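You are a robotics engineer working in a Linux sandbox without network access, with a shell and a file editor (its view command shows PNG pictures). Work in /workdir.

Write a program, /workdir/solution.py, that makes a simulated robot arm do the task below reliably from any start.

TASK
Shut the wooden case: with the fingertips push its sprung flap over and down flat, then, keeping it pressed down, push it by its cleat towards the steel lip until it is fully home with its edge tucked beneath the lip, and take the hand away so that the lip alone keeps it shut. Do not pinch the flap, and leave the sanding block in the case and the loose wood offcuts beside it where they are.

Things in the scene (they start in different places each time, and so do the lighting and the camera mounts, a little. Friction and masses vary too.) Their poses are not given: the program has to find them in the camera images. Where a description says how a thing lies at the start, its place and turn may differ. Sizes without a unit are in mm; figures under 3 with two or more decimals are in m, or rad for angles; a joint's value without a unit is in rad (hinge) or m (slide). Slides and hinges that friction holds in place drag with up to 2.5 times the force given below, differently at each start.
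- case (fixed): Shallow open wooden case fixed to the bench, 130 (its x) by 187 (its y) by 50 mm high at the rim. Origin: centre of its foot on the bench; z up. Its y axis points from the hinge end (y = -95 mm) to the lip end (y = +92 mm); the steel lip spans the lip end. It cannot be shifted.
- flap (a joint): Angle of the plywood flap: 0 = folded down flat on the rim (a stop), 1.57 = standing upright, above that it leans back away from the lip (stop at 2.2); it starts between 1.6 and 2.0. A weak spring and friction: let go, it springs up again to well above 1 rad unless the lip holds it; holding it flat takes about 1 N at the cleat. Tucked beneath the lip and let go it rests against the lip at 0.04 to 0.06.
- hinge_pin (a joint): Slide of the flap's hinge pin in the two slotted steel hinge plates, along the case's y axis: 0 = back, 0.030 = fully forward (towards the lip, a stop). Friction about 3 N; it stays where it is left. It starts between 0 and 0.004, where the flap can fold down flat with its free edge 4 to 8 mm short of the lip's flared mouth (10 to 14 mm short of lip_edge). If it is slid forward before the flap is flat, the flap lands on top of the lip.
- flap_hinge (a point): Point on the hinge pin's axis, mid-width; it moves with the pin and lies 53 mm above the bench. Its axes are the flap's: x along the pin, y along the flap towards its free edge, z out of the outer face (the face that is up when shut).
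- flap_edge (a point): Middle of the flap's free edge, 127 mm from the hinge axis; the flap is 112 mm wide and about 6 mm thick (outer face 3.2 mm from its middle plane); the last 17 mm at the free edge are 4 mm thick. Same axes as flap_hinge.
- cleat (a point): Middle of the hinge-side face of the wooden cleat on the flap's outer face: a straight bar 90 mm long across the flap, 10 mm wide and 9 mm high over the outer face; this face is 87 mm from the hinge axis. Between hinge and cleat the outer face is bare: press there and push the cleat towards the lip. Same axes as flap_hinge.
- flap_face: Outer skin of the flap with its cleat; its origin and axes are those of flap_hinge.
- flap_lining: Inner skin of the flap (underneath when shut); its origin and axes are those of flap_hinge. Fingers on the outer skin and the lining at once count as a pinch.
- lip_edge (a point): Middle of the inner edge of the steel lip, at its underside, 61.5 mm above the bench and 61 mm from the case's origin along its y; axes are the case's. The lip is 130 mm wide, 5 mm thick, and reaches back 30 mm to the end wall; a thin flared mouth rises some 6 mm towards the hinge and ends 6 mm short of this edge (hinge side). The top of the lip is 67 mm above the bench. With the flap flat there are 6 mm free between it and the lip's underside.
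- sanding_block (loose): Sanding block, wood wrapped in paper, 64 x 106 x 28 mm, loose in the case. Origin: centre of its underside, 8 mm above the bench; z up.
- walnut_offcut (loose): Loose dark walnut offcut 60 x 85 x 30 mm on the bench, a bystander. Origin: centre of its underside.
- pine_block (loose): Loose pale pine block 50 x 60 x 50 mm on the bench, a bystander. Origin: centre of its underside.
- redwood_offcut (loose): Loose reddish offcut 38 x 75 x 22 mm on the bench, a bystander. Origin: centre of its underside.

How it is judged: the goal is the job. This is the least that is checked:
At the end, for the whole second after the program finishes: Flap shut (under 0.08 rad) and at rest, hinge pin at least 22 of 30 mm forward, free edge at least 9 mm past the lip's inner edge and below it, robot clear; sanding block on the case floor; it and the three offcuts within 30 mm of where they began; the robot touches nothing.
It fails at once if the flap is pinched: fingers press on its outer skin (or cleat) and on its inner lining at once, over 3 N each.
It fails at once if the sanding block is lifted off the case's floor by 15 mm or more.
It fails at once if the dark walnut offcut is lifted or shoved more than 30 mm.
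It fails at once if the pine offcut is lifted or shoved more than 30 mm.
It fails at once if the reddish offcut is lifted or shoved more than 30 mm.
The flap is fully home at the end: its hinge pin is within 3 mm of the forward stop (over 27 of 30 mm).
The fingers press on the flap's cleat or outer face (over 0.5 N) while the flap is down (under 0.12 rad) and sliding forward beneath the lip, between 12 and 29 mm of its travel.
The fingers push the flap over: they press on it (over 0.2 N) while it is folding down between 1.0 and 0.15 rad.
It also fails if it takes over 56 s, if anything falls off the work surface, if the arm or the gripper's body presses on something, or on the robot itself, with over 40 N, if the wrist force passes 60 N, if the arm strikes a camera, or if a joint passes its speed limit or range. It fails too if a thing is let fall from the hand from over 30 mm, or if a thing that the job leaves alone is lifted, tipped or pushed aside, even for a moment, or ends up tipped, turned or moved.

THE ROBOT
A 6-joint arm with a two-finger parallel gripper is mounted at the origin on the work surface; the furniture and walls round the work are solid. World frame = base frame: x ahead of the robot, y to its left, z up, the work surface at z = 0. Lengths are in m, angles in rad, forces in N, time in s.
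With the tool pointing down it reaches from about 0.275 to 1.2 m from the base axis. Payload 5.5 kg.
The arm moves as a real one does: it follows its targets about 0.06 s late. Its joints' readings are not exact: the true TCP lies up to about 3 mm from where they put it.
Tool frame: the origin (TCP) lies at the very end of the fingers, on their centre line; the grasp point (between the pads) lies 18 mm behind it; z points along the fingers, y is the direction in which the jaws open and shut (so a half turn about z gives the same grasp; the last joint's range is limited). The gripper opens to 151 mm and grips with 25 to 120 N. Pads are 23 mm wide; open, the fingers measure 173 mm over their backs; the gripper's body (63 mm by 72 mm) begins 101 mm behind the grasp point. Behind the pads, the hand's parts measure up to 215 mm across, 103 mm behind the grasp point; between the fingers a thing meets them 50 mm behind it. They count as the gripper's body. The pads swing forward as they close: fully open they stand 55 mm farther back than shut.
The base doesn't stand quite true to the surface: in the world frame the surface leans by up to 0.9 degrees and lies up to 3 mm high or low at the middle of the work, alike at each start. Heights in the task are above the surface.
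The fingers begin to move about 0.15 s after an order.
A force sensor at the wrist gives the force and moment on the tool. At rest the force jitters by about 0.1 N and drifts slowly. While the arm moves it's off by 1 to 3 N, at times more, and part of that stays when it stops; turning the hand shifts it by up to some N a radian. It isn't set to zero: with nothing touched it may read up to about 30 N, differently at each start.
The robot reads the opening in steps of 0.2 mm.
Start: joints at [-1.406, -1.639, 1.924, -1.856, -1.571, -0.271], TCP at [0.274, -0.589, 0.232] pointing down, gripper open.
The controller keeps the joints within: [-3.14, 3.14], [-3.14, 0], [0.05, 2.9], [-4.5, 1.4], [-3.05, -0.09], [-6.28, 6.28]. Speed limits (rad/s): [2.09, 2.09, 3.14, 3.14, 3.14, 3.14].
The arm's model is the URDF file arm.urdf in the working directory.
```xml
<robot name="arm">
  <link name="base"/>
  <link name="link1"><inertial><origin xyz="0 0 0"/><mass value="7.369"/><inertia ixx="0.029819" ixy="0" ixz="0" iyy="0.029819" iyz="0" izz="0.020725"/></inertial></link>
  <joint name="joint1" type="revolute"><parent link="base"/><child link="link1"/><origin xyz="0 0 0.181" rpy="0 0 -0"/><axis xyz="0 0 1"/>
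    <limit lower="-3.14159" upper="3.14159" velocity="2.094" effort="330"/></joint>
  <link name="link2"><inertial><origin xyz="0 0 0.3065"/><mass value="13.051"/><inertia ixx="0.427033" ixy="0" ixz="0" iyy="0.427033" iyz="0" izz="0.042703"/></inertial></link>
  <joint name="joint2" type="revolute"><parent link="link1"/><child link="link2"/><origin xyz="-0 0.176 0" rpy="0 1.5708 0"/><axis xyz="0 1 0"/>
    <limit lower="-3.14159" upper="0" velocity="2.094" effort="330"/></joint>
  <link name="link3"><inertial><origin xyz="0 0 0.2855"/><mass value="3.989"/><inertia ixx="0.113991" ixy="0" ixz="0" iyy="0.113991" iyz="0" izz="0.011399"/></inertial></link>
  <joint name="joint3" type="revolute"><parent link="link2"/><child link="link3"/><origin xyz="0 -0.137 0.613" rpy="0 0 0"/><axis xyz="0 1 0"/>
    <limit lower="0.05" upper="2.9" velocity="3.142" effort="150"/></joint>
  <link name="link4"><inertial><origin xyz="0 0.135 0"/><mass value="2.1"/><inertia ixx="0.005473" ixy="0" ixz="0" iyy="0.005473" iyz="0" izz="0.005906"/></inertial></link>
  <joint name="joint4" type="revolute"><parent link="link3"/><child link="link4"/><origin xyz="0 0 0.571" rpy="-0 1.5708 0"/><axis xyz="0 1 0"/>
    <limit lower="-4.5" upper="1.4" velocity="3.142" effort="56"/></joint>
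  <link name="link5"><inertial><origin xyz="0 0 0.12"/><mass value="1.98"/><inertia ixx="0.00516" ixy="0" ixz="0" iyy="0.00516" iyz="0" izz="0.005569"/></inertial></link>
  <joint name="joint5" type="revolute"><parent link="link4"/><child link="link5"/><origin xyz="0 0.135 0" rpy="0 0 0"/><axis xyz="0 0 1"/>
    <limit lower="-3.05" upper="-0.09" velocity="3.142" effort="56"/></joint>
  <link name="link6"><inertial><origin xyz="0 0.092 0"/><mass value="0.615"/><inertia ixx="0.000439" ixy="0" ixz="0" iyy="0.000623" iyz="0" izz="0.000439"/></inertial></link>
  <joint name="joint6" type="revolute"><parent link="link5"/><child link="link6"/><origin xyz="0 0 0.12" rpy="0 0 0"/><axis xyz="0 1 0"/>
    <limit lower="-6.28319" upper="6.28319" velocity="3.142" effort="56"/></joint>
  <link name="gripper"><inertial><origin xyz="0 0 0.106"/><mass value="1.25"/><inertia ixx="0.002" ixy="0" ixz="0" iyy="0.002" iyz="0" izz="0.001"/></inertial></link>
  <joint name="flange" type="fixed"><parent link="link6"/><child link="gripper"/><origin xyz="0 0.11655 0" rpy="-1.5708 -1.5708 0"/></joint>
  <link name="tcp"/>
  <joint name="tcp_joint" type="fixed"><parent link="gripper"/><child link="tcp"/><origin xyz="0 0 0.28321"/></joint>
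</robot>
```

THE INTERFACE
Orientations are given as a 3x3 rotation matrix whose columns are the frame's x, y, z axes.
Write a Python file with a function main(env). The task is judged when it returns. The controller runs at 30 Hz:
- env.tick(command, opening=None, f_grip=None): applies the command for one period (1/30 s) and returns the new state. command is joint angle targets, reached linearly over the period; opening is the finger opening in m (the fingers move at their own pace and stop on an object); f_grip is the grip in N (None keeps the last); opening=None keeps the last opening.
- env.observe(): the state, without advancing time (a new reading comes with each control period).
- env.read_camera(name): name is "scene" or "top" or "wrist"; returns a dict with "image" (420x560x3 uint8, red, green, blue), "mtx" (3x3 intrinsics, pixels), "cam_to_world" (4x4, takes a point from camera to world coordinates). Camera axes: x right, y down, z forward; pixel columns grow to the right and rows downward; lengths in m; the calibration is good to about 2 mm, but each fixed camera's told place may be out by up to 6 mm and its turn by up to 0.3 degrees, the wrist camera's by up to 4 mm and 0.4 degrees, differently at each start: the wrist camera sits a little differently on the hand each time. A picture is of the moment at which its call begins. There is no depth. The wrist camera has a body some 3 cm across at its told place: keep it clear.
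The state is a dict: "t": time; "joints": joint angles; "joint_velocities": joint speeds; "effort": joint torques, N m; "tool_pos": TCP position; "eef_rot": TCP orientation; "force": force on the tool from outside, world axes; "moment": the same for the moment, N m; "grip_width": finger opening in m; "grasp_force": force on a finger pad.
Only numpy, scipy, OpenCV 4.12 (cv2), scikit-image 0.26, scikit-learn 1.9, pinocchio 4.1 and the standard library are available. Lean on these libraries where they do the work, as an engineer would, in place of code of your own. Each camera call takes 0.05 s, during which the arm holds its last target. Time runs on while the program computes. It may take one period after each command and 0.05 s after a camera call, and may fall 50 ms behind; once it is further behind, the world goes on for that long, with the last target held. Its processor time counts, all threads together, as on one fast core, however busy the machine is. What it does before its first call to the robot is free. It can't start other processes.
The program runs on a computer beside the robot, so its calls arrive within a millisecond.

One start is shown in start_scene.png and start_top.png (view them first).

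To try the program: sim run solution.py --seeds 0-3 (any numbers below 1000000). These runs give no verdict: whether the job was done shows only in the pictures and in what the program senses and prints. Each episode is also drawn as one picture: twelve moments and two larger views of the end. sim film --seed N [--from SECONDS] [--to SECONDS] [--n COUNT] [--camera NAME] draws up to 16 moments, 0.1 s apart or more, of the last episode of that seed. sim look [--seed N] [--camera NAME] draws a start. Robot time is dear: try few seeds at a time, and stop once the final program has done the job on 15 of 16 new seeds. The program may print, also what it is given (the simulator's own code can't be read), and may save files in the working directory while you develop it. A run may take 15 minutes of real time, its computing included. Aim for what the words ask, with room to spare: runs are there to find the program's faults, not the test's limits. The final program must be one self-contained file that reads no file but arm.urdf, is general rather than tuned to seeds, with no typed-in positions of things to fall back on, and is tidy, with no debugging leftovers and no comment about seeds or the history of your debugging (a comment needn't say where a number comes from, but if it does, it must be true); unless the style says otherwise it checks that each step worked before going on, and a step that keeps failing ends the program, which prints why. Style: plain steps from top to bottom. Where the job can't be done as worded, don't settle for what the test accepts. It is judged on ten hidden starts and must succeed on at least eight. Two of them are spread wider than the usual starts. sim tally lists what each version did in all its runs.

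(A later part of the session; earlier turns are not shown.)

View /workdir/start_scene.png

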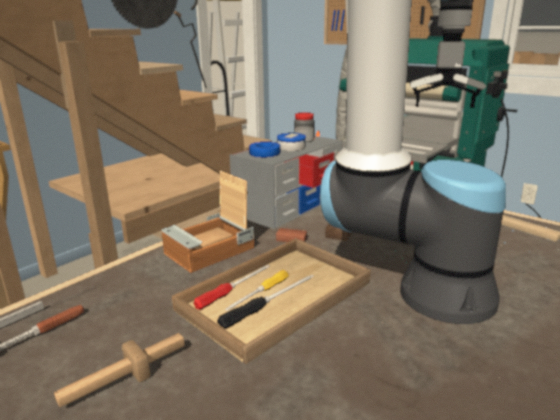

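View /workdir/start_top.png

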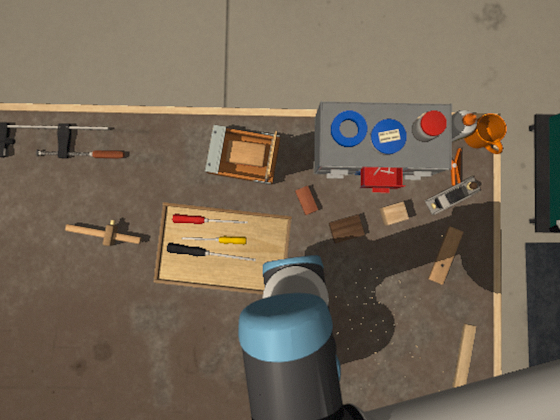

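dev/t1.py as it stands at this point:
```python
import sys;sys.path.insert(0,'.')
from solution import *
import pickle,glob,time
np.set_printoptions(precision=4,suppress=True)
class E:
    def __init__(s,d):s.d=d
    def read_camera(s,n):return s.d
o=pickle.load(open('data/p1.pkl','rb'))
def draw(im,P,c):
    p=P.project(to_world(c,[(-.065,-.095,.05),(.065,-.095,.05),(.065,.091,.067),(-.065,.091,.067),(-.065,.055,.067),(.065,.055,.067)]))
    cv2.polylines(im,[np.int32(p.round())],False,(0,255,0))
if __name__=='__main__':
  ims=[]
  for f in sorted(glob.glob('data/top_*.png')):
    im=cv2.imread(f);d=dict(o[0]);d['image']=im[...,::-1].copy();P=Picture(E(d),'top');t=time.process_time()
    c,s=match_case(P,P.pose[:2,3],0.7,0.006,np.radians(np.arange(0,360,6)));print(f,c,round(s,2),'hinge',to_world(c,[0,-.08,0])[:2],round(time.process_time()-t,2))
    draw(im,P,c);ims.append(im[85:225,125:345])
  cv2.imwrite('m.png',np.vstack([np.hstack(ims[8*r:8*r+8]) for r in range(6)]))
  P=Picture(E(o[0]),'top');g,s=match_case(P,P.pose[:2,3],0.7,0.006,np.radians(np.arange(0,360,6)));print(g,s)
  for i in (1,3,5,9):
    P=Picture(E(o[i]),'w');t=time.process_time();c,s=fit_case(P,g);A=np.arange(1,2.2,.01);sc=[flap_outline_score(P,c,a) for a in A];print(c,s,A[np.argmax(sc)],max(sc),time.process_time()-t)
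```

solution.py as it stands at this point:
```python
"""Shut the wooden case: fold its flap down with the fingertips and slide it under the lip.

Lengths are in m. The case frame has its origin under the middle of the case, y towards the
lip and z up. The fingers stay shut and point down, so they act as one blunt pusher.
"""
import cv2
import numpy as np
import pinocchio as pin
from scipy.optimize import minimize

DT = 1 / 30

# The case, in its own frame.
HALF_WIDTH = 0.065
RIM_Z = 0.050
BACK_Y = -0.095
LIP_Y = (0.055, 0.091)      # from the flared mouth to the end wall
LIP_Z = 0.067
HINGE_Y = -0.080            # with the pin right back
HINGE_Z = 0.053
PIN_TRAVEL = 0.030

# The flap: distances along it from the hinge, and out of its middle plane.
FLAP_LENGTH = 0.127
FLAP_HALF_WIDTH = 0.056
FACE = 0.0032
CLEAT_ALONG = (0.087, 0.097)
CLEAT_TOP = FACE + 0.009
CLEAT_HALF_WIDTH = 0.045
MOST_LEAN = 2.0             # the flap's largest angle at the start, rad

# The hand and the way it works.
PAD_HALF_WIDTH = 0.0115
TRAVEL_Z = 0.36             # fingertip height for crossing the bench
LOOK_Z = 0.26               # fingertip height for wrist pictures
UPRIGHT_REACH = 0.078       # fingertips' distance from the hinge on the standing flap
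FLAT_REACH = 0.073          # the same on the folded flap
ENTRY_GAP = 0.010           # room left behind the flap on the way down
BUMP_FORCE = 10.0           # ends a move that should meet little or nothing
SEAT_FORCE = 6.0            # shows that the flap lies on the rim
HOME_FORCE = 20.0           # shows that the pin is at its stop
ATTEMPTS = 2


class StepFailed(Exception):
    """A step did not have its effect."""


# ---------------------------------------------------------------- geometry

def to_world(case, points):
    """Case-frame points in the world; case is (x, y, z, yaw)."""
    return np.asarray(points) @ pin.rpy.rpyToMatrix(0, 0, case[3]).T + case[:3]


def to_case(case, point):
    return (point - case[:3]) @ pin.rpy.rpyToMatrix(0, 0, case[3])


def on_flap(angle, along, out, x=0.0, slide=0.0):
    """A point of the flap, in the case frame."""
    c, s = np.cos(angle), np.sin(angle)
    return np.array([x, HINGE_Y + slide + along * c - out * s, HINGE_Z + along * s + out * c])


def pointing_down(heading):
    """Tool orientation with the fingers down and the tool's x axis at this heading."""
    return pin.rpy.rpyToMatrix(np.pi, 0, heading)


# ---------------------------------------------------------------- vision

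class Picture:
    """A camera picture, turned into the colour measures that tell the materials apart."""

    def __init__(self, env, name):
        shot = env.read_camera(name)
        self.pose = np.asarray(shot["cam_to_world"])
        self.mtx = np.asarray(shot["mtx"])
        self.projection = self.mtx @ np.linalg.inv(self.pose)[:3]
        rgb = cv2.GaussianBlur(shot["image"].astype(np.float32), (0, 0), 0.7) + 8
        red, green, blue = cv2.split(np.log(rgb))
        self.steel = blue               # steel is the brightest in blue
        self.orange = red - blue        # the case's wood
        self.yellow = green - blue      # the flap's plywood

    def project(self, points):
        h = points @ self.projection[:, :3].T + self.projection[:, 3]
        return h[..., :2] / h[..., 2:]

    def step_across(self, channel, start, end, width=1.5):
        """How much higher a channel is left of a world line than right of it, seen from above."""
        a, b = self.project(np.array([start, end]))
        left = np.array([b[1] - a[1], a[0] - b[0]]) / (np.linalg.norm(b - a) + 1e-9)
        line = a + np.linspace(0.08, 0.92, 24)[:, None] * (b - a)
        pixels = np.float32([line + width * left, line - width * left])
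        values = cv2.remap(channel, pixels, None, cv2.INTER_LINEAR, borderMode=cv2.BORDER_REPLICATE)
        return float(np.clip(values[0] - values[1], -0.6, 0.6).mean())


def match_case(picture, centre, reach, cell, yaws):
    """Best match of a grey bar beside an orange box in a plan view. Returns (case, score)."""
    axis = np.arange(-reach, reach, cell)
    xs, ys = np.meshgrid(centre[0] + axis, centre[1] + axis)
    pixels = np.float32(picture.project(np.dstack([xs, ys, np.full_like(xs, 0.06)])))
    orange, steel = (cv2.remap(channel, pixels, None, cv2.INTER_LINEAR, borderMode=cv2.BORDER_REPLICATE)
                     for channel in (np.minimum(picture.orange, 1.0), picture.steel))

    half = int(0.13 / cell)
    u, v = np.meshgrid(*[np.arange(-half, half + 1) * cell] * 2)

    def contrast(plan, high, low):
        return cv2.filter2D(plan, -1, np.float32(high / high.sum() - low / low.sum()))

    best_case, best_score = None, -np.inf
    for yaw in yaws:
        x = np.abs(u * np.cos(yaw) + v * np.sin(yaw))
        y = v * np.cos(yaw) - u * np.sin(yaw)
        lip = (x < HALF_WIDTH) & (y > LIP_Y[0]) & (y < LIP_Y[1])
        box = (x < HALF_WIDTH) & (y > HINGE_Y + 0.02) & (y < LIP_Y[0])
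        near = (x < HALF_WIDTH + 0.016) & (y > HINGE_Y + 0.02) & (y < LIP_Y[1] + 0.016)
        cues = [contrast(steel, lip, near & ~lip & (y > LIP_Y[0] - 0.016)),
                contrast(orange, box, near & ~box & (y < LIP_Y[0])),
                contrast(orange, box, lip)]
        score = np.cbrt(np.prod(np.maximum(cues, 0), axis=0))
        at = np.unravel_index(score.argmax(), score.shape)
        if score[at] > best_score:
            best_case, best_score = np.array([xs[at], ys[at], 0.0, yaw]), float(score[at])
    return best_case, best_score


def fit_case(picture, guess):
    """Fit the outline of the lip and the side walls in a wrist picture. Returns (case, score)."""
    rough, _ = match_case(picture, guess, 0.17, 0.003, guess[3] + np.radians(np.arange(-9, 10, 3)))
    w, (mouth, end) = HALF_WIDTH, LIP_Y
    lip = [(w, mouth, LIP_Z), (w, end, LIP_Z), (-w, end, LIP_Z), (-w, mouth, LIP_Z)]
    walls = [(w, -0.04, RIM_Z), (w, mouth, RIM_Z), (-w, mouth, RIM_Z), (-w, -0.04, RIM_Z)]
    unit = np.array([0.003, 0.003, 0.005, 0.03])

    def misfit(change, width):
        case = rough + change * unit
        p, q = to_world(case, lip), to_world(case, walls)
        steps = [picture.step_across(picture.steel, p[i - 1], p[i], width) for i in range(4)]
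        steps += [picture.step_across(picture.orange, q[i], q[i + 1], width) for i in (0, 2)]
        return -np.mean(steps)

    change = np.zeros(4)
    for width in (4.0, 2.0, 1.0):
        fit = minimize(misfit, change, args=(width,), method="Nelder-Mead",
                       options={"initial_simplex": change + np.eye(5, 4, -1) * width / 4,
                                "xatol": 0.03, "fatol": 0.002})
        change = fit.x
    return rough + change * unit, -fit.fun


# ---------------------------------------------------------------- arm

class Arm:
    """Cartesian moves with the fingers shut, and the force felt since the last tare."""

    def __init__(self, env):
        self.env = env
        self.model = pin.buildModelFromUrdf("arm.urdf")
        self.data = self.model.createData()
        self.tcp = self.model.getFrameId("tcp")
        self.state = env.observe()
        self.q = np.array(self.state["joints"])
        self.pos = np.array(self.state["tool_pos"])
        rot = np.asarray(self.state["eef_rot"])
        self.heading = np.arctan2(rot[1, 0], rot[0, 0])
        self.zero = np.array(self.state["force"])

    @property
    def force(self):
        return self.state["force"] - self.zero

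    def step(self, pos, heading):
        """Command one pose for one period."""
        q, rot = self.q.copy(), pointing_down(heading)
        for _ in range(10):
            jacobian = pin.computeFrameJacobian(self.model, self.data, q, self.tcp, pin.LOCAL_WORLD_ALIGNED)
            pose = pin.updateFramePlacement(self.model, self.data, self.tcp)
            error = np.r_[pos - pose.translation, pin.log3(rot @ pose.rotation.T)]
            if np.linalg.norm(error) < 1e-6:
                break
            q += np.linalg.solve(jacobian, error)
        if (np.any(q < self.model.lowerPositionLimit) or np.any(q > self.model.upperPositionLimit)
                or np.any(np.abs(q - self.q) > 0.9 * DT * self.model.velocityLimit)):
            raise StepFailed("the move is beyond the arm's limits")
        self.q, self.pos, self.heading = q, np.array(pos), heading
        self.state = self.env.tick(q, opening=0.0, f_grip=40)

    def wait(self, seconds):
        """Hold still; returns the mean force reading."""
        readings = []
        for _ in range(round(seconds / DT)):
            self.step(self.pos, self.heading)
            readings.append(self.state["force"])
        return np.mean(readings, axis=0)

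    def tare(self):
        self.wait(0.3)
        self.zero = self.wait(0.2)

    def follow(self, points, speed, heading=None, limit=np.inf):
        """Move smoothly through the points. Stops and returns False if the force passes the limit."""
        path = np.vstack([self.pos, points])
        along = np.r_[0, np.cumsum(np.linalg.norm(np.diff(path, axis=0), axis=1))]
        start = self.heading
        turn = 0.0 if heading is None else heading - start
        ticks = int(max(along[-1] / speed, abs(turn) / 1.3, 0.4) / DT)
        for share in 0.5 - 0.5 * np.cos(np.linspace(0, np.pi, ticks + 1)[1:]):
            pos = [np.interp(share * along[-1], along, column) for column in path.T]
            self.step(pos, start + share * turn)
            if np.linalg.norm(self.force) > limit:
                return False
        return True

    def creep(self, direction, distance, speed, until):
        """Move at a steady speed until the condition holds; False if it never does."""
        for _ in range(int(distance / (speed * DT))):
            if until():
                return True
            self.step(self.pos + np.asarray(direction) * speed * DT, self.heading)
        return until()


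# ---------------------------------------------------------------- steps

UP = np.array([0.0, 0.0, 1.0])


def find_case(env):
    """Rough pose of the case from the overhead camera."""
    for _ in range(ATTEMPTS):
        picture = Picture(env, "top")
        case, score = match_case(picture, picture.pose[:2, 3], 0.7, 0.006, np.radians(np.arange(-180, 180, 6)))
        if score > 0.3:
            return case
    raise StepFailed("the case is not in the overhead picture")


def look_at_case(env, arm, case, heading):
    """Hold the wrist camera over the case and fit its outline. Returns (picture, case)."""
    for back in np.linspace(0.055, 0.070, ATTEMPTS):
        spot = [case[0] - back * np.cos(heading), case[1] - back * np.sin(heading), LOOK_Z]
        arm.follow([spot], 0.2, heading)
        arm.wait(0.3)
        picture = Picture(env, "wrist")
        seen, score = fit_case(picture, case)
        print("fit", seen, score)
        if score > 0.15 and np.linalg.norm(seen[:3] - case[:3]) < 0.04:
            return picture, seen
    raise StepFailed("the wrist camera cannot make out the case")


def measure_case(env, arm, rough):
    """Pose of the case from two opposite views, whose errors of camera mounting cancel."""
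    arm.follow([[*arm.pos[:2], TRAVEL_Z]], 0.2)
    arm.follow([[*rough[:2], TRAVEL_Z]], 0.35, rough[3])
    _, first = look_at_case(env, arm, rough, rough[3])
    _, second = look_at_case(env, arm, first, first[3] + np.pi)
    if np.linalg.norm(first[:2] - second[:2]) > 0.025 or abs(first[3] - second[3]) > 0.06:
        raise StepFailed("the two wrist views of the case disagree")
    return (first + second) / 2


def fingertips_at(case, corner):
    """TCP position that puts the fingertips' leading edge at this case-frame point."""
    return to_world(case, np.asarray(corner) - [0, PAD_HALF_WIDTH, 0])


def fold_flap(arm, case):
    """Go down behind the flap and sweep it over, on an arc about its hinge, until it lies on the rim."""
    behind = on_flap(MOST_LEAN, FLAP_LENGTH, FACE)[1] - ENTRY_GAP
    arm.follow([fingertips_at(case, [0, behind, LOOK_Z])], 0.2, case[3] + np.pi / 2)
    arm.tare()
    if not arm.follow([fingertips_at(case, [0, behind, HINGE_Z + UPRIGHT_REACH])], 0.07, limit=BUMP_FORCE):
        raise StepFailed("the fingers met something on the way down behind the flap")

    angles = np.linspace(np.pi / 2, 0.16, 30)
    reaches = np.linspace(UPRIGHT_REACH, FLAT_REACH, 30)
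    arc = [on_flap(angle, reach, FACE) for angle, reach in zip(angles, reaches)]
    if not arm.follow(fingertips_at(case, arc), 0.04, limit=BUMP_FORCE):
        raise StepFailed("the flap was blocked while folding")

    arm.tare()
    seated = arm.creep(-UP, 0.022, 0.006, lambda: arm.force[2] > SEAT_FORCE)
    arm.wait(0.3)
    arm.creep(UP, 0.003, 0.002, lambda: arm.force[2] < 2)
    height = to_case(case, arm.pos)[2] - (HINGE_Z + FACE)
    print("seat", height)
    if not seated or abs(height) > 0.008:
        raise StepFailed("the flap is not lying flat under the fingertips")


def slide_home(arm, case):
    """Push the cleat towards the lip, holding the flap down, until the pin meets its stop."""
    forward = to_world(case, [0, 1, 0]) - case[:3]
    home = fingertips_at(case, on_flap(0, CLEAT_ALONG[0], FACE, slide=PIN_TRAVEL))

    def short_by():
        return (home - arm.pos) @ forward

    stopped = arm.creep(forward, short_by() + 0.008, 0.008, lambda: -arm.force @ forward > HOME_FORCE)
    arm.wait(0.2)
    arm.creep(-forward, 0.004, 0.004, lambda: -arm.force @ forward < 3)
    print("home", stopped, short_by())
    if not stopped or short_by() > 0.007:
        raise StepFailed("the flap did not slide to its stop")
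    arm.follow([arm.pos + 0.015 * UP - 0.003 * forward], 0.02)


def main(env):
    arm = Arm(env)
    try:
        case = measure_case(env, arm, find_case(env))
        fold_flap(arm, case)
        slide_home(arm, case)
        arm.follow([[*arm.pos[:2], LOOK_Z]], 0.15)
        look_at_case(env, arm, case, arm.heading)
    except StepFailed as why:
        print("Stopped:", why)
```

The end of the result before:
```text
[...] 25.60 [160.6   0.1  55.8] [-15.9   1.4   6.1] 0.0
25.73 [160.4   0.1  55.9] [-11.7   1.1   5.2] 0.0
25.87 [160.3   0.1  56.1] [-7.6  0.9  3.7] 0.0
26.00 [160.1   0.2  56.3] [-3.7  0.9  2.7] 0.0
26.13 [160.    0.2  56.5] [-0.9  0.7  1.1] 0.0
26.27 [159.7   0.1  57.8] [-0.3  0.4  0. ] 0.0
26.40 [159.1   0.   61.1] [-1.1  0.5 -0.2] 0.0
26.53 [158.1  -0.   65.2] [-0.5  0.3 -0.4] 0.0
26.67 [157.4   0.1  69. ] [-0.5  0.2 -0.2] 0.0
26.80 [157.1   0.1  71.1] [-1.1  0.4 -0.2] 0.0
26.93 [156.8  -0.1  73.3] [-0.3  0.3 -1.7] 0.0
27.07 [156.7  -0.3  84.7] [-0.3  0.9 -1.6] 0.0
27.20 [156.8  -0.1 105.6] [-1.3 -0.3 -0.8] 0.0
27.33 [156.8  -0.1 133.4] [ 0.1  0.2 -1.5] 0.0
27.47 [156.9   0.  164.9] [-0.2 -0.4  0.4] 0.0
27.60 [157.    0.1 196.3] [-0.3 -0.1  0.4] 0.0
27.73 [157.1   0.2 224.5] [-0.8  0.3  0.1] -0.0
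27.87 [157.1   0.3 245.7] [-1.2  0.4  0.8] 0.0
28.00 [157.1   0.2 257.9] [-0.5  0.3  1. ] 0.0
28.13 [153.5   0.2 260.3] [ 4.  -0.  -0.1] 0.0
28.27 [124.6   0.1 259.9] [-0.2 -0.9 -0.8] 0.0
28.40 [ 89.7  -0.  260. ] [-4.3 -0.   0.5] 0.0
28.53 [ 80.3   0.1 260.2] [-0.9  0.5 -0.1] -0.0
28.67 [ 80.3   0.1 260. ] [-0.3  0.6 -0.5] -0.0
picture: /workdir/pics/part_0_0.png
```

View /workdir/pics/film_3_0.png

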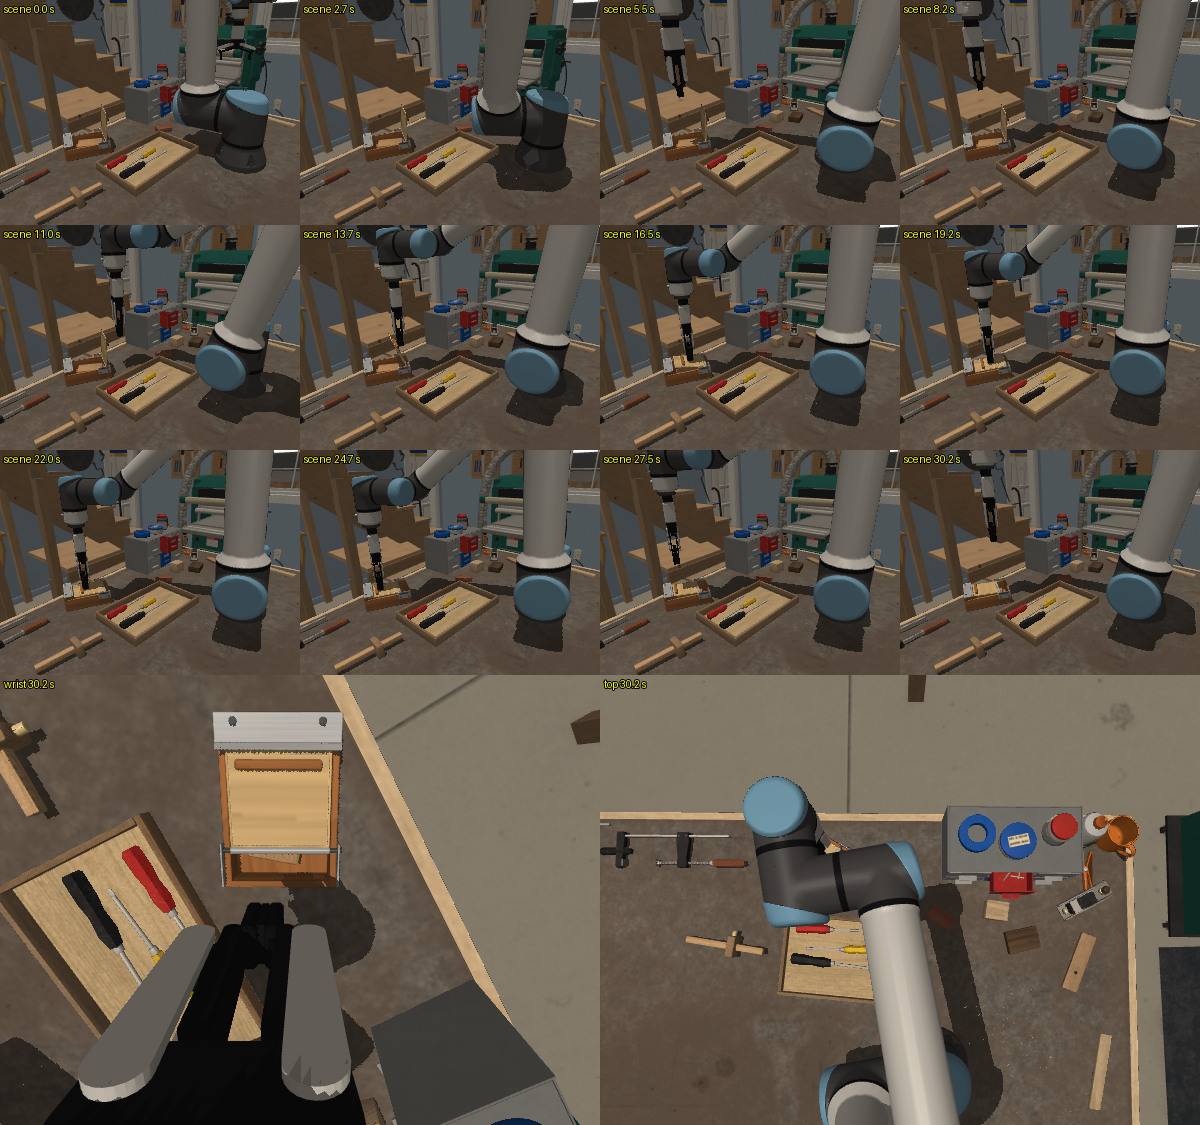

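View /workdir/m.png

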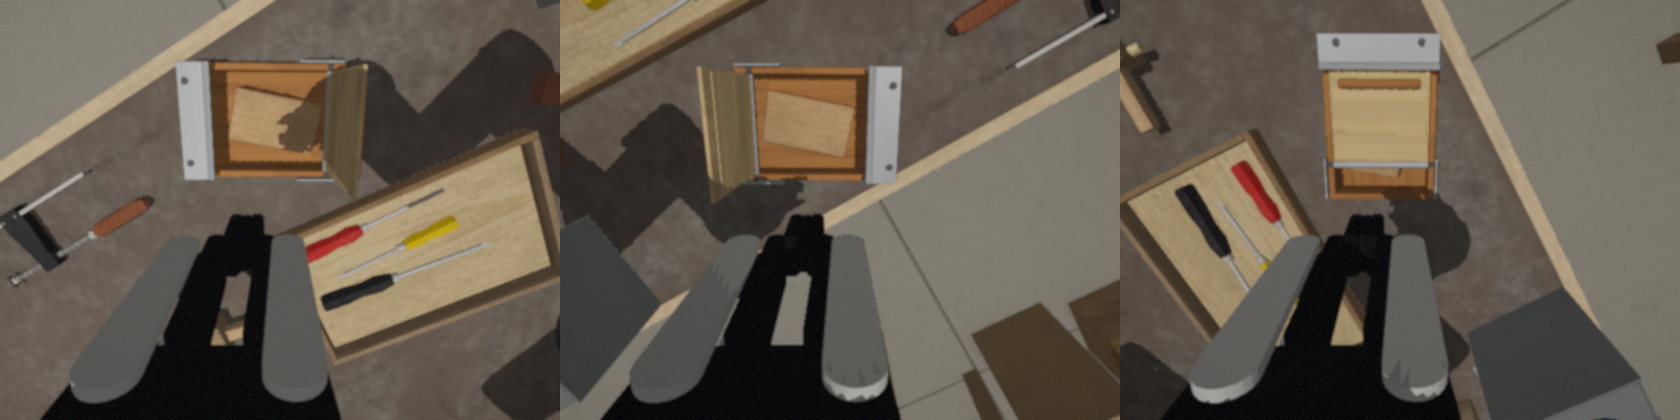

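```bash
cd /workdir; python3 - <<'E'
s=open('solution.py').read()
s=s.replace("BACK_Y = -0.095\n","").replace('        print("fit", seen, score)\n','')
s=s.replace("        self.yellow = green - blue      # the flap's plywood\n","")
s=s.replace("red, green, blue = cv2.split","red, _, blue = cv2.split")
s=s.replace("# the case's wood","# the case and the cleat are redder than the plywood")
s=s.replace('''        self.mtx = np.asarray(shot["mtx"])
        self.projection = self.mtx @''','''        self.projection = np.asarray(shot["mtx"]) @''')
s=s.replace("np.linspace(0.055, 0.070, ATTEMPTS)","np.linspace(0.055, 0.065, ATTEMPTS)")
s=s.replace("MOST_LEAN = 2.0 ","SHUT_ANGLE = 0.05           # resting against the lip, rad\nMOST_LEAN = 2.0 ")
s=s.replace("HOME_FORCE = 20.0           # shows that the pin is at its stop\n","HOLD_FORCE = 3.0            # keeps it on the rim while it slides\nHOME_FORCE = 24.0           # shows that the pin is at its stop\n")
s=s.replace('''# ---------------------------------------------------------------- arm
''','''def fit_shut_flap(picture, case):
    """Look for the cleat and the sides of a shut flap. Returns (pin travel, score)."""
    def step(a, b, out, slide):
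        ends = [on_flap(SHUT_ANGLE, along, out, x, slide) for x, along in (a, b)]
        return picture.step_across(picture.orange, *to_world(case, ends), width=2.0)

    c, w, (near, far) = CLEAT_HALF_WIDTH, FLAP_HALF_WIDTH, CLEAT_ALONG
    slides = np.arange(0, PIN_TRAVEL + 0.005, 0.00025)
    cleat = np.array([[step((-c, near), (c, near), CLEAT_TOP, slide),
                       step((c, far), (-c, far), CLEAT_TOP, slide)] for slide in slides]).min(axis=1)
    slide = slides[cleat.argmax()]
    sides = [step((-w, 0.01), (-w, near), FACE, slide), step((w, near), (w, 0.01), FACE, slide)]
    return slide, min(cleat.max(), np.mean(sides))


# ---------------------------------------------------------------- arm
''')
s=s[:s.index("    arm.tare()\n    seated")]
s+='''    arm.tare()
    seated = arm.creep(-UP, 0.022, 0.006, lambda: arm.force[2] > SEAT_FORCE)
    arm.wait(0.2)
    arm.creep(UP, 0.003, 0.002, lambda: arm.force[2] < HOLD_FORCE)
    height = to_case(case, arm.pos)[2] - (HINGE_Z + FACE)
    if not seated or abs(height) > 0.008:
        raise StepFailed("the flap is not lying flat under the fingertips")
    print(f"Flap is flat, {height * 1000:+.1f} mm from the expected height.")


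def slide_home(arm, case):
    """Push the cleat towards the lip, holding the flap down, until the pin meets its stop."""
    forward = to_world(case, [0, 1, 0]) - case[:3]
    home = fingertips_at(case, on_flap(0, CLEAT_ALONG[0], FACE, slide=PIN_TRAVEL))
    seat_z = arm.pos[2]

    def short_by():
        return (home - arm.pos) @ forward

    # Bearing only on the spring, the fingertips glide up to the cleat without dragging the flap.
    arm.follow([arm.pos + 0.001 * UP], 0.01)
    arm.follow([arm.pos + (short_by() - PIN_TRAVEL + 0.003) * forward], 0.012, limit=HOME_FORCE)

    for _ in range(ATTEMPTS):
        while -arm.force @ forward < HOME_FORCE and short_by() > -0.010:
            target = arm.pos + 0.008 * DT * forward
            target[2] += np.clip(0.0004 * (arm.force[2] - HOLD_FORCE), -0.002, 0.002) * DT
            target[2] = np.clip(target[2], seat_z - 0.0015, seat_z + 0.001)
            arm.step(target, arm.heading)
        stopped = -arm.force @ forward >= HOME_FORCE
        arm.wait(0.2)
        arm.creep(-forward, 0.004, 0.004, lambda: -arm.force @ forward < 3)
        if stopped and short_by() < 0.007:
            print(f"Pin is at its stop, {-short_by() * 1000:+.1f} mm from the expected place.")
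            arm.follow([arm.pos + 0.012 * UP - 0.002 * forward], 0.02)
            return
    raise StepFailed("the flap did not slide to its stop")


def lift_hand(arm):
    arm.follow([[*arm.pos[:2], max(arm.pos[2], LOOK_Z)]], 0.12)


def confirm_shut(env, arm, case):
    """See that the flap stays down and home with the hand away."""
    slide, score = fit_shut_flap(*look_at_case(env, arm, case, arm.heading))
    print("score", score)
    if score < 0.1:
        raise StepFailed("the flap did not stay shut")
    if slide < PIN_TRAVEL - 0.003:
        raise StepFailed(f"the pin is only {slide * 1000:.1f} mm forward")
    print(f"The case is shut, with the pin seen {slide * 1000:.1f} mm forward.")


def main(env):
    arm = Arm(env)
    try:
        case = find_case(env)
        move_over_case(arm, case)
        for attempt in range(1, ATTEMPTS + 1):
            try:
                case = measure_case(env, arm, case)
                fold_flap(arm, case)
                break
            except StepFailed as why:
                if attempt == ATTEMPTS:
                    raise
                print("Trying again:", why)
                lift_hand(arm)
        slide_home(arm, case)
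        lift_hand(arm)
        confirm_shut(env, arm, case)
    except StepFailed as why:
        print("Stopped:", why)
        lift_hand(arm)
'''
s=s.replace('''    arm.follow([[*arm.pos[:2], TRAVEL_Z]], 0.2)
    arm.follow([[*rough[:2], TRAVEL_Z]], 0.35, rough[3])
''','')
s=s.replace('''def look_at_case(''','''def move_over_case(arm, case):
    arm.follow([[*arm.pos[:2], TRAVEL_Z]], 0.2)
    arm.follow([[*case[:2], TRAVEL_Z]], 0.35, case[3])


def look_at_case(''')
open('solution.py','w').write(s)
E
cat > dev/t2.py <<'E'
import sys;sys.path.insert(0,'.');sys.path.insert(0,'dev')
from t1 import *
rows=[]
for f in sys.argv[1:]:
    log,pics=pickle.load(open(f,'rb'));P=Picture(E(pics[0][1]),'')
    g,s=match_case(P,P.pose[:2,3],0.7,0.006,np.radians(np.arange(-180,180,6)));print(f,g,round(s,2));row=[]
    for n,p in pics[1:4]:
        P=Picture(E(p),'');c,s=fit_case(P,g);print('   ',c,round(s,2),np.array(fit_shut_flap(P,c)))
        im=p['image'][...,::-1].copy();draw(im,P,c);row.append(im[10:230,130:420])
    rows.append(np.hstack(row))
if len(rows)%2: rows.append(rows[0]*0)
cv2.imwrite('m.png',np.vstack([np.hstack(rows[i:i+2]) for i in range(0,len(rows),2)]))
E
python3 dev/t2.py data/run_*; cat solution.py dev/wrap.py > dev/d.py; sim run dev/d.py --seeds 115; sim run dev/d.py --seeds 126;  sim run dev/d.py --seeds 117-118
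```

```text
data/run_17992199960.pkl [ 0.5516  0.323   0.     -0.5236] 0.73
    [ 0.5455  0.327   0.002  -0.5237] 0.42 [0.023  0.0048]
    [ 0.554   0.3185  0.0013 -0.5305] 0.39 [0.033  0.0247]
    [ 0.5457  0.3187  0.0011 -0.5285] 0.39 [0.0293 0.3979]
seed 115: ran (28.27 s, 0.57 s of it while the program computed)
  peaks (forces smoothed over 0.04 s; joint_speed as a share of its limit): {'wrist_N': 26.17, 'joint_speed': 0.63}
  printed:
    Flap is flat, +4.6 mm from the expected height.
    Pin is at its stop, -0.5 mm from the expected place.
    score 0.5369759500026703
    The case is shut, with the pin seen 29.5 mm forward.
    data/run_17992201068.pkl
seed 115 drawn, picture: /workdir/pics/film_4_115.png
1 run
seed 126: ran (39.43 s, 0.69 s of it while the program computed)
  peaks (forces smoothed over 0.04 s; joint_speed as a share of its limit): {'wrist_N': 26.57, 'joint_speed': 0.72}
  printed:
    Trying again: the flap was blocked while folding
    Flap is flat, -0.7 mm from the expected height.
    Pin is at its stop, -0.5 mm from the expected place.
    score 0.423853799700737
    The case is shut, with the pin seen 29.5 mm forward.
    data/run_17992201441.pkl
seed 126 drawn, picture: /workdir/pics/film_5_126.png
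1 run
seed 117: ran (29.28 s, 0.85 s of it while the program computed)
  peaks (forces smoothed over 0.04 s; joint_speed as a share of its limit): {'wrist_N': 25.8, 'joint_speed': 0.66}
  printed:
    Flap is flat, +3.0 mm from the expected height.
    Pin is at its stop, -0.5 mm from the expected place.
    score 0.3381927013397217
    The case is shut, with the pin seen 30.0 mm forward.
    data/run_17992201697.pkl
seed 118: ran (29.56 s, 0.72 s of it while the program computed)
  peaks (forces smoothed over 0.04 s; joint_speed as a share of its limit): {'wrist_N': 27.19, 'joint_speed': 0.67}
  printed:
    Flap is flat, +1.7 mm from the expected height.
    Pin is at its stop, -0.5 mm from the expected place.
    score 0.4223206043243408
    The case is shut, with the pin seen 29.8 mm forward.
    data/run_17992201703.pkl
seed 117 drawn, picture: /workdir/pics/film_7_117.png
seed 118 drawn, picture: /workdir/pics/film_7_118.png
2 run
```

```bash
cd /workdir; python3 - <<'E'
import pickle,numpy as np
np.set_printoptions(precision=1,suppress=True,linewidth=150)
log,pics=pickle.load(open('data/run_17992201441.pkl','rb'))
R=[s for s in log if s['t']>11.5][0];B=np.array([R['eef_rot'][:,0],R['eef_rot'][:,1],[0,0,1]])
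for s in log:
    if 11.8<s['t']<15 or 22<s['t']<26:
      if round(s['t']*30)%2==0: print('%.2f'%s['t'],B@(s['tool_pos']-R['tool_pos']*[1,1,0])*1000,B@(s['force']-R['force']),B@(s['moment']-R['moment'])*10)
E
python3 dev/t2.py data/run_17992201441.pkl; sim film --seed 126 --from 12 --to 15 --n 12 --camera scene
```

View /workdir/pics/film_5_126.png

```text
11.85 [  7.9  -0.  131.9] [-0.1  0.5 -0.4] [0.1 0.1 0.1]
11.88 [  9.   -0.  131.9] [-0.1  0.   0. ] [0.2 0.  0. ]
11.92 [ 10.   -0.  131.9] [ 0.2 -0.2 -0.4] [ 0.1 -0.1  0.1]
11.95 [ 11.2  -0.  131.8] [-0.1  0.3 -0.3] [0.2 0.  0.1]
12.05 [ 14.8  -0.  131.9] [-0.5 -0.4  0.6] [ 0.3 -2.3  0.1]
12.08 [ 15.9   0.1 132. ] [-2.5 -0.5  5.6] [ 1.6 -9.5  0.1]
12.12 [ 17.1   0.3 132.3] [-4.  -1.   8.3] [  4.  -13.4   0.3]
12.15 [ 18.1   0.5 132.6] [-3.4 -1.2 10.5] [  5.7 -13.7   0.4]
12.25 [ 19.6   0.1 134.2] [ 0.1  0.1 -2. ] [-0.2 -0.1 -0. ]
12.28 [ 19.8  -0.2 135.6] [ 0.6 -0.2 -2. ] [ 0.4 -0.5  0.1]
12.32 [ 19.9  -0.3 137.7] [ 0.3 -0.  -1.5] [ 0.2 -0.6  0.1]
12.35 [ 19.9  -0.3 140.6] [-0.4  0.  -1.9] [ 0.1 -0.7  0.1]
12.45 [ 19.9  -0.2 152.3] [-0.4  0.2 -1.8] [ 0.1 -0.4  0.1]
12.48 [ 19.8  -0.2 157.2] [ 0.4  0.3 -2.1] [ 0.1 -0.4  0.2]
12.52 [ 19.8  -0.2 162.4] [-0.1 -0.1 -0.8] [ 0.  -0.4  0.1]
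12.55 [ 19.8  -0.2 167.9] [-0.1  0.  -0.9] [-0.1 -0.1  0. ]
12.65 [ 19.8  -0.1 185.8] [ 0.8  0.3 -0.9] [-0.1  0.4  0.1]
12.68 [ 19.7  -0.1 192.1] [ 0.3 -0.5 -0.7] [0.  0.2 0.2]
12.72 [ 19.7  -0.1 198.4] [-0.2  0.2 -0.3] [0.1 0.1 0.1]
12.75 [ 19.7  -0.  204.7] [ 0.1 -0.3 -0.2] [-0.   0.2  0.1]
12.85 [ 19.7   0.1 222.8] [0.2 0.3 0.2] [0.1 0.1 0.1]
12.88 [ 19.7   0.1 228.4] [0.2 0.7 0.5] [0.1 0.2 0.1]
12.92 [ 19.6   0.1 233.7] [ 0.7 -0.1  0.7] [0.  0.2 0.2]
12.95 [ 19.7   0.1 238.6] [-0.1 -0.5  0.1] [0.1 0.2 0.2]
13.05 [ 19.6   0.2 250.7] [1.1 0.4 1. ] [0.  0.3 0.1]
13.08 [ 19.6   0.2 253.7] [0.3 0.5 1.8] [0.  0.2 0.1]
13.12 [ 19.7   0.2 256.2] [0.6 0.5 1.2] [0.1 0.3 0. ]
13.15 [ 19.6   0.2 258.1] [ 0.8 -0.1  0.8] [0.1 0.2 0.2]
13.25 [ 19.8   0.1 260.3] [-0.7  0.8 -0. ] [-0.4 -0.9  0.2]
13.28 [ 20.3  -0.1 260.3] [-1.   0.3 -0.8] [-0.5 -1.4  0.3]
13.32 [ 21.3  -0.6 260.2] [-1.2  0.4 -0.4] [-0.6 -1.4  0.2]
13.35 [ 22.8  -1.2 260.1] [-1.   1.1 -0.5] [-0.6 -1.4  0.2]
13.45 [ 30.   -4.3 260. ] [-0.6  0.3 -0.3] [-0.5 -1.2  0.1]
13.48 [ 33.4  -5.6 259.9] [-0.9  0.4 -0.9] [-0.5 -1.3  0.1]
13.52 [ 37.1  -7.2 259.9] [-0.1  1.1 -1. ] [-0.5 -0.9  0. ]
13.55 [ 41.2  -8.8 260. ] [ 0.5  1.  -0.7] [-0.6 -0.8  0.1]
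13.65 [ 55.6 -14.7 259.9] [ 0.1 -1.   0.3] [-0.4 -0.5  0.1]
13.68 [ 60.8 -16.8 260. ] [-0.   0.2  0.1] [-0.3 -0.5  0.1]
13.72 [ 66.4 -19.  260. ] [-0.5  1.2 -0.2] [-0.3 -0.4  0. ]
13.75 [ 72.  -21.3 260. ] [-0.2  0.1 -0.6] [-0.2 -0.2 -0.1]
13.85 [ 89.5 -28.5 260. ] [-0.2  1.7 -0.6] [-0.   0.3 -0.1]
13.88 [ 95.4 -30.9 260. ] [ 0.1  0.8 -1.6] [ 0.1  0.3 -0.1]
13.92 [101.1 -33.2 260. ] [ 0.7  0.8 -1.4] [-0.   0.6 -0.1]
13.95 [106.8 -35.5 260. ] [0.7 0.7 1. ] [ 0.3  0.7 -0. ]
14.05 [122.7 -42.1 260. ] [ 0.3  0.8 -0.4] [ 0.3  1.  -0.2]
14.08 [127.6 -44.  260. ] [ 0.2 -0.1 -2. ] [ 0.4  1.1 -0.2]
14.12 [132.2 -45.9 260. ] [ 0.6 -1.1 -1.9] [ 0.5  1.2 -0.2]
14.15 [136.3 -47.6 260. ] [ 1.4 -1.2 -1.9] [ 0.5  1.4 -0.3]
14.25 [146.5 -51.8 260. ] [ 0.4  0.1 -0.4] [ 0.6  1.6 -0.3]
14.28 [149.  -52.8 260.1] [ 0.1 -0.7 -0.9] [ 0.5  1.6 -0.4]
14.32 [151.1 -53.6 260. ] [ 0.1 -0.6  0.4] [ 0.6  1.6 -0.4]
14.35 [152.7 -54.3 260.1] [ 0.7 -0.1 -0.7] [ 0.7  1.8 -0.4]
14.45 [154.5 -55.  260.1] [-0.1  0.3 -0. ] [ 0.3  0.6 -0.2]
14.48 [154.6 -55.1 260. ] [-0.2 -0.  -0.5] [ 0.1  0.2 -0.3]
14.52 [154.5 -55.1 260. ] [-0.   0.2 -0.3] [-0.2  0.1 -0.2]
14.55 [154.5 -55.  260. ] [ 0.1  0.2 -0.3] [-0.1  0.  -0.3]
14.65 [154.5 -55.  260. ] [ 0.   0.1 -0.2] [-0.   0.  -0.2]
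14.68 [154.5 -55.  260.1] [-0.1  0.4 -0.4] [-0.  -0.  -0.3]
14.80 [154.4 -55.  260. ] [-0.1  0.1 -0.2] [ 0.3  0.  -0.2]
14.87 [154.4 -54.7 260. ] [-0.3  0.6 -0.2] [ 0.3  0.1 -0.3]
14.93 [154.4 -54.  260. ] [ 0.2  0.3 -0.8] [ 0.4  0.1 -0.2]
22.05 [ 18.8  -0.4 132.2] [ 0.   0.1 -0.2] [ 0.1 -0.3  0. ]
22.08 [ 20.2  -0.4 132.2] [-0.4  0.  -0. ] [ 0.1 -1.6  0.1]
22.12 [ 21.6  -0.4 132.2] [0.1 0.  0.2] [ 0.2 -1.4  0.1]
22.15 [ 23.2  -0.4 132.2] [-0.5  0.2 -0.1] [ 0.1 -1.5  0.3]
22.25 [ 27.8  -0.3 132.2] [-1.2 -0.3  0.1] [ 0.1 -3.3  0.2]
22.28 [ 29.4  -0.3 132.2] [-0.8 -0.   0.2] [ 0.1 -3.1  0. ]
22.32 [ 31.1  -0.3 132.3] [-0.6 -0.4  0.2] [ 0.2 -3.1  0.1]
22.35 [ 32.8  -0.3 132.3] [-0.6 -0.4  0.6] [-0.  -3.   0.1]
22.45 [ 38.2  -0.3 132.3] [-0.7  0.2 -0.2] [ 0.  -2.6  0.2]
22.48 [ 40.   -0.3 132.3] [-1.2  0.2  0.7] [ 0.2 -2.5  0.1]
22.52 [ 41.8  -0.3 132.2] [-1.6  0.1  0.2] [ 0.2 -2.5  0.1]
22.55 [ 43.7  -0.3 132.2] [-1.4  0.2  0.3] [-0.  -2.4  0.2]
22.65 [ 49.5  -0.3 132.2] [-0.9 -0.1  0.4] [ 0.  -2.4  0. ]
22.68 [ 51.4  -0.3 132.2] [-0.5 -0.2  0.7] [ 0.2 -2.2  0.2]
22.72 [ 53.4  -0.3 132.2] [-0.6  0.4 -0. ] [ 0.2 -2.5  0.2]
22.75 [ 55.4  -0.3 132.2] [-0.9 -0.1  0.4] [ 0.1 -2.5  0.1]
22.85 [ 61.5  -0.2 132.2] [-0.5 -0.   0.6] [ 0.2 -2.2  0.1]
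22.88 [ 63.5  -0.3 132.1] [-0.9  0.4  0.3] [ 0.2 -2.2  0.2]
22.92 [ 65.6  -0.3 132. ] [-0.8 -0.1  1. ] [ 0.1 -2.2  0.2]
22.95 [ 67.7  -0.3 131.8] [-0.9  0.3  0.6] [ 0.1 -2.   0.2]
23.05 [ 73.8  -0.2 130.9] [-0.7 -0.   0.8] [ 0.  -2.1  0.1]
23.08 [ 75.9  -0.2 130.4] [-0.1 -0.   0.2] [-0. -2.  0.]
23.12 [ 78.   -0.2 129.9] [-0.2  0.2  0.5] [ 0.  -2.   0.3]
23.15 [ 80.   -0.3 129.4] [-0.1  0.2  0.5] [ 0.  -2.   0.1]
23.25 [ 86.   -0.2 127.5] [-0.4 -0.1  0.6] [ 0.2 -1.8  0.2]
23.28 [ 88.   -0.2 126.7] [-0.  -0.1  0.3] [ 0.1 -1.9  0.1]
23.32 [ 89.9  -0.2 125.9] [-0.9  0.2  0.6] [ 0.1 -1.8  0.2]
23.35 [ 91.8  -0.2 125. ] [-0.4  0.1  0.9] [ 0.  -1.7  0.1]
23.45 [ 97.4  -0.2 122.2] [-0.6  0.1  0.6] [ 0.  -1.5  0.2]
23.48 [ 99.1  -0.2 121.1] [-0.5 -0.1  0.4] [ 0.  -1.7  0.2]
23.52 [100.9  -0.2 120. ] [-0.5 -0.1  1.1] [-0.1 -1.5  0.2]
23.55 [102.5  -0.3 118.9] [-0.6 -0.8  0.6] [ 0.  -1.6  0.1]
23.65 [107.4  -0.2 115.3] [-0.3  0.6  1.3] [ 0.1 -1.5  0. ]
23.68 [108.9  -0.3 114. ] [-0.2  0.7  1.3] [ 0.1 -1.4  0.1]
23.72 [110.4  -0.2 112.8] [0.1 0.7 1.3] [ 0.2 -0.   0.3]
23.75 [111.8  -0.2 111.5] [0.1 0.3 1.7] [ 0.4 -0.1  0.1]
23.85 [115.7  -0.2 107.5] [0.2 0.  1.4] [0.1 0.4 0.1]
23.88 [117.   -0.2 106.2] [0.3 0.1 1.4] [0.1 0.5 0.1]
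23.92 [118.2  -0.2 104.8] [ 0.6 -0.2  1.5] [0.1 0.7 0.1]
23.95 [119.3  -0.2 103.4] [0.  0.1 1.3] [0.2 0.8 0.3]
24.05 [122.3  -0.2  99.3] [ 0.9 -0.1  1.4] [0.  1.4 0.1]
24.08 [123.2  -0.2  97.9] [1.1 0.3 1.3] [ 0.   1.5 -0.1]
24.12 [124.1  -0.2  96.6] [0.7 0.6 0.9] [-0.   1.5  0.1]
24.15 [124.9  -0.1  95.2] [ 0.8 -0.   1.2] [-0.2  1.7  0.1]
24.25 [127.1  -0.2  91.2] [0.8 0.7 1.1] [-0.2  2.   0. ]
24.28 [127.8  -0.2  89.9] [0.9 0.4 0.6] [-0.   2.2  0.2]
24.32 [128.4  -0.1  88.7] [1.1 0.8 1.4] [-0.   2.3  0.1]
24.35 [129.   -0.2  87.5] [0.9 0.3 1.4] [-0.1  2.5  0.2]
24.45 [130.4  -0.2  83.9] [0.6 0.6 1. ] [-0.1  2.9  0.1]
24.48 [130.9  -0.2  82.8] [0.8 0.6 0.4] [-0.   3.   0.2]
24.52 [131.2  -0.2  81.7] [0.8 0.5 0.9] [-0.   3.   0.2]
24.55 [131.6  -0.2  80.7] [0.6 0.5 1.5] [-0.2  3.3  0.1]
24.65 [132.5  -0.2  77.7] [1.1 0.6 1.2] [-0.   3.7  0.2]
24.68 [132.7  -0.2  76.9] [1.2 0.1 1.7] [-0.2  3.9  0.1]
24.72 [133.   -0.2  76. ] [1.5 0.3 1.6] [-0.2  4.2  0.1]
24.75 [133.2  -0.2  75.2] [1.3 0.4 1.4] [-0.1  4.3  0.1]
24.85 [133.7  -0.2  73.1] [1.2 0.5 1.3] [-0.2  4.7  0.1]
24.88 [133.8  -0.1  72.5] [0.9 0.5 1.3] [-0.1  4.7  0.2]
24.92 [134.   -0.2  71.9] [1.  0.5 1.2] [-0.2  4.7  0.1]
24.95 [134.   -0.2  71.4] [1.  0.7 1.1] [-0.1  4.7  0.1]
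25.05 [134.3  -0.2  70.2] [1.  0.1 0.8] [-0.1  4.5  0. ]
25.08 [134.3  -0.2  69.9] [1.2 0.4 1.1] [-0.1  4.4  0.1]
25.12 [134.4  -0.1  69.6] [0.9 0.3 1. ] [-0.2  4.6  0.3]
25.15 [134.4  -0.2  69.3] [1.  0.3 1.3] [-0.3  4.7  0. ]
25.25 [134.4  -0.2  69. ] [0.9 0.4 1.3] [-0.2  4.7  0.1]
25.28 [134.5  -0.2  69.1] [1.  0.3 1.1] [-0.2  4.8  0.1]
25.32 [134.4  -0.2  69. ] [1.2 0.3 1.2] [-0.1  4.8  0.1]
25.35 [134.5  -0.2  69. ] [1.1 0.1 1. ] [-0.   4.8  0.1]
25.45 [134.5  -0.2  69. ] [1.  0.3 1.1] [0.2 4.5 0.1]
25.48 [134.4  -0.2  69. ] [0.9 0.1 1.3] [-0.1  4.4  0.1]
25.52 [134.4  -0.2  69.1] [1.  0.3 1.2] [-0.   4.4  0.2]
25.55 [134.5  -0.2  69. ] [0.8 0.2 1.1] [-0.1  4.4  0.1]
25.65 [134.4  -0.2  69. ] [1.  0.4 1.2] [-0.1  4.3  0.1]
25.68 [134.4  -0.2  69. ] [1.  0.2 1.1] [-0.   4.3  0.1]
25.72 [134.5  -0.2  69. ] [0.7 0.2 1.1] [-0.   4.4  0.2]
25.75 [134.4  -0.2  69. ] [1.  0.  1.4] [0.3 4.7 0.2]
25.85 [134.4  -0.1  68.6] [0.8 0.3 1.2] [0.2 4.9 0.1]
25.88 [134.5  -0.1  68.4] [1.2 0.2 1.4] [0.  5.2 0.3]
25.92 [134.4  -0.1  68.2] [1.  0.3 1.2] [-0.   4.7  0.1]
25.95 [134.5  -0.2  67.9] [1.2 0.4 1.4] [-0.   4.9  0. ]
data/run_17992201441.pkl [0.5503 0.2768 0.     0.4189] 0.72
    [ 0.5524  0.2821 -0.0001  0.4811] 0.42 [0.0173 0.0112]
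    [0.5588 0.2812 0.0019 0.4779] 0.45 [0.0232 0.0158]
    [0.5521 0.2817 0.0002 0.4815] 0.42 [0.0227 0.0077]
picture: /workdir/pics/part_1_126.png
```

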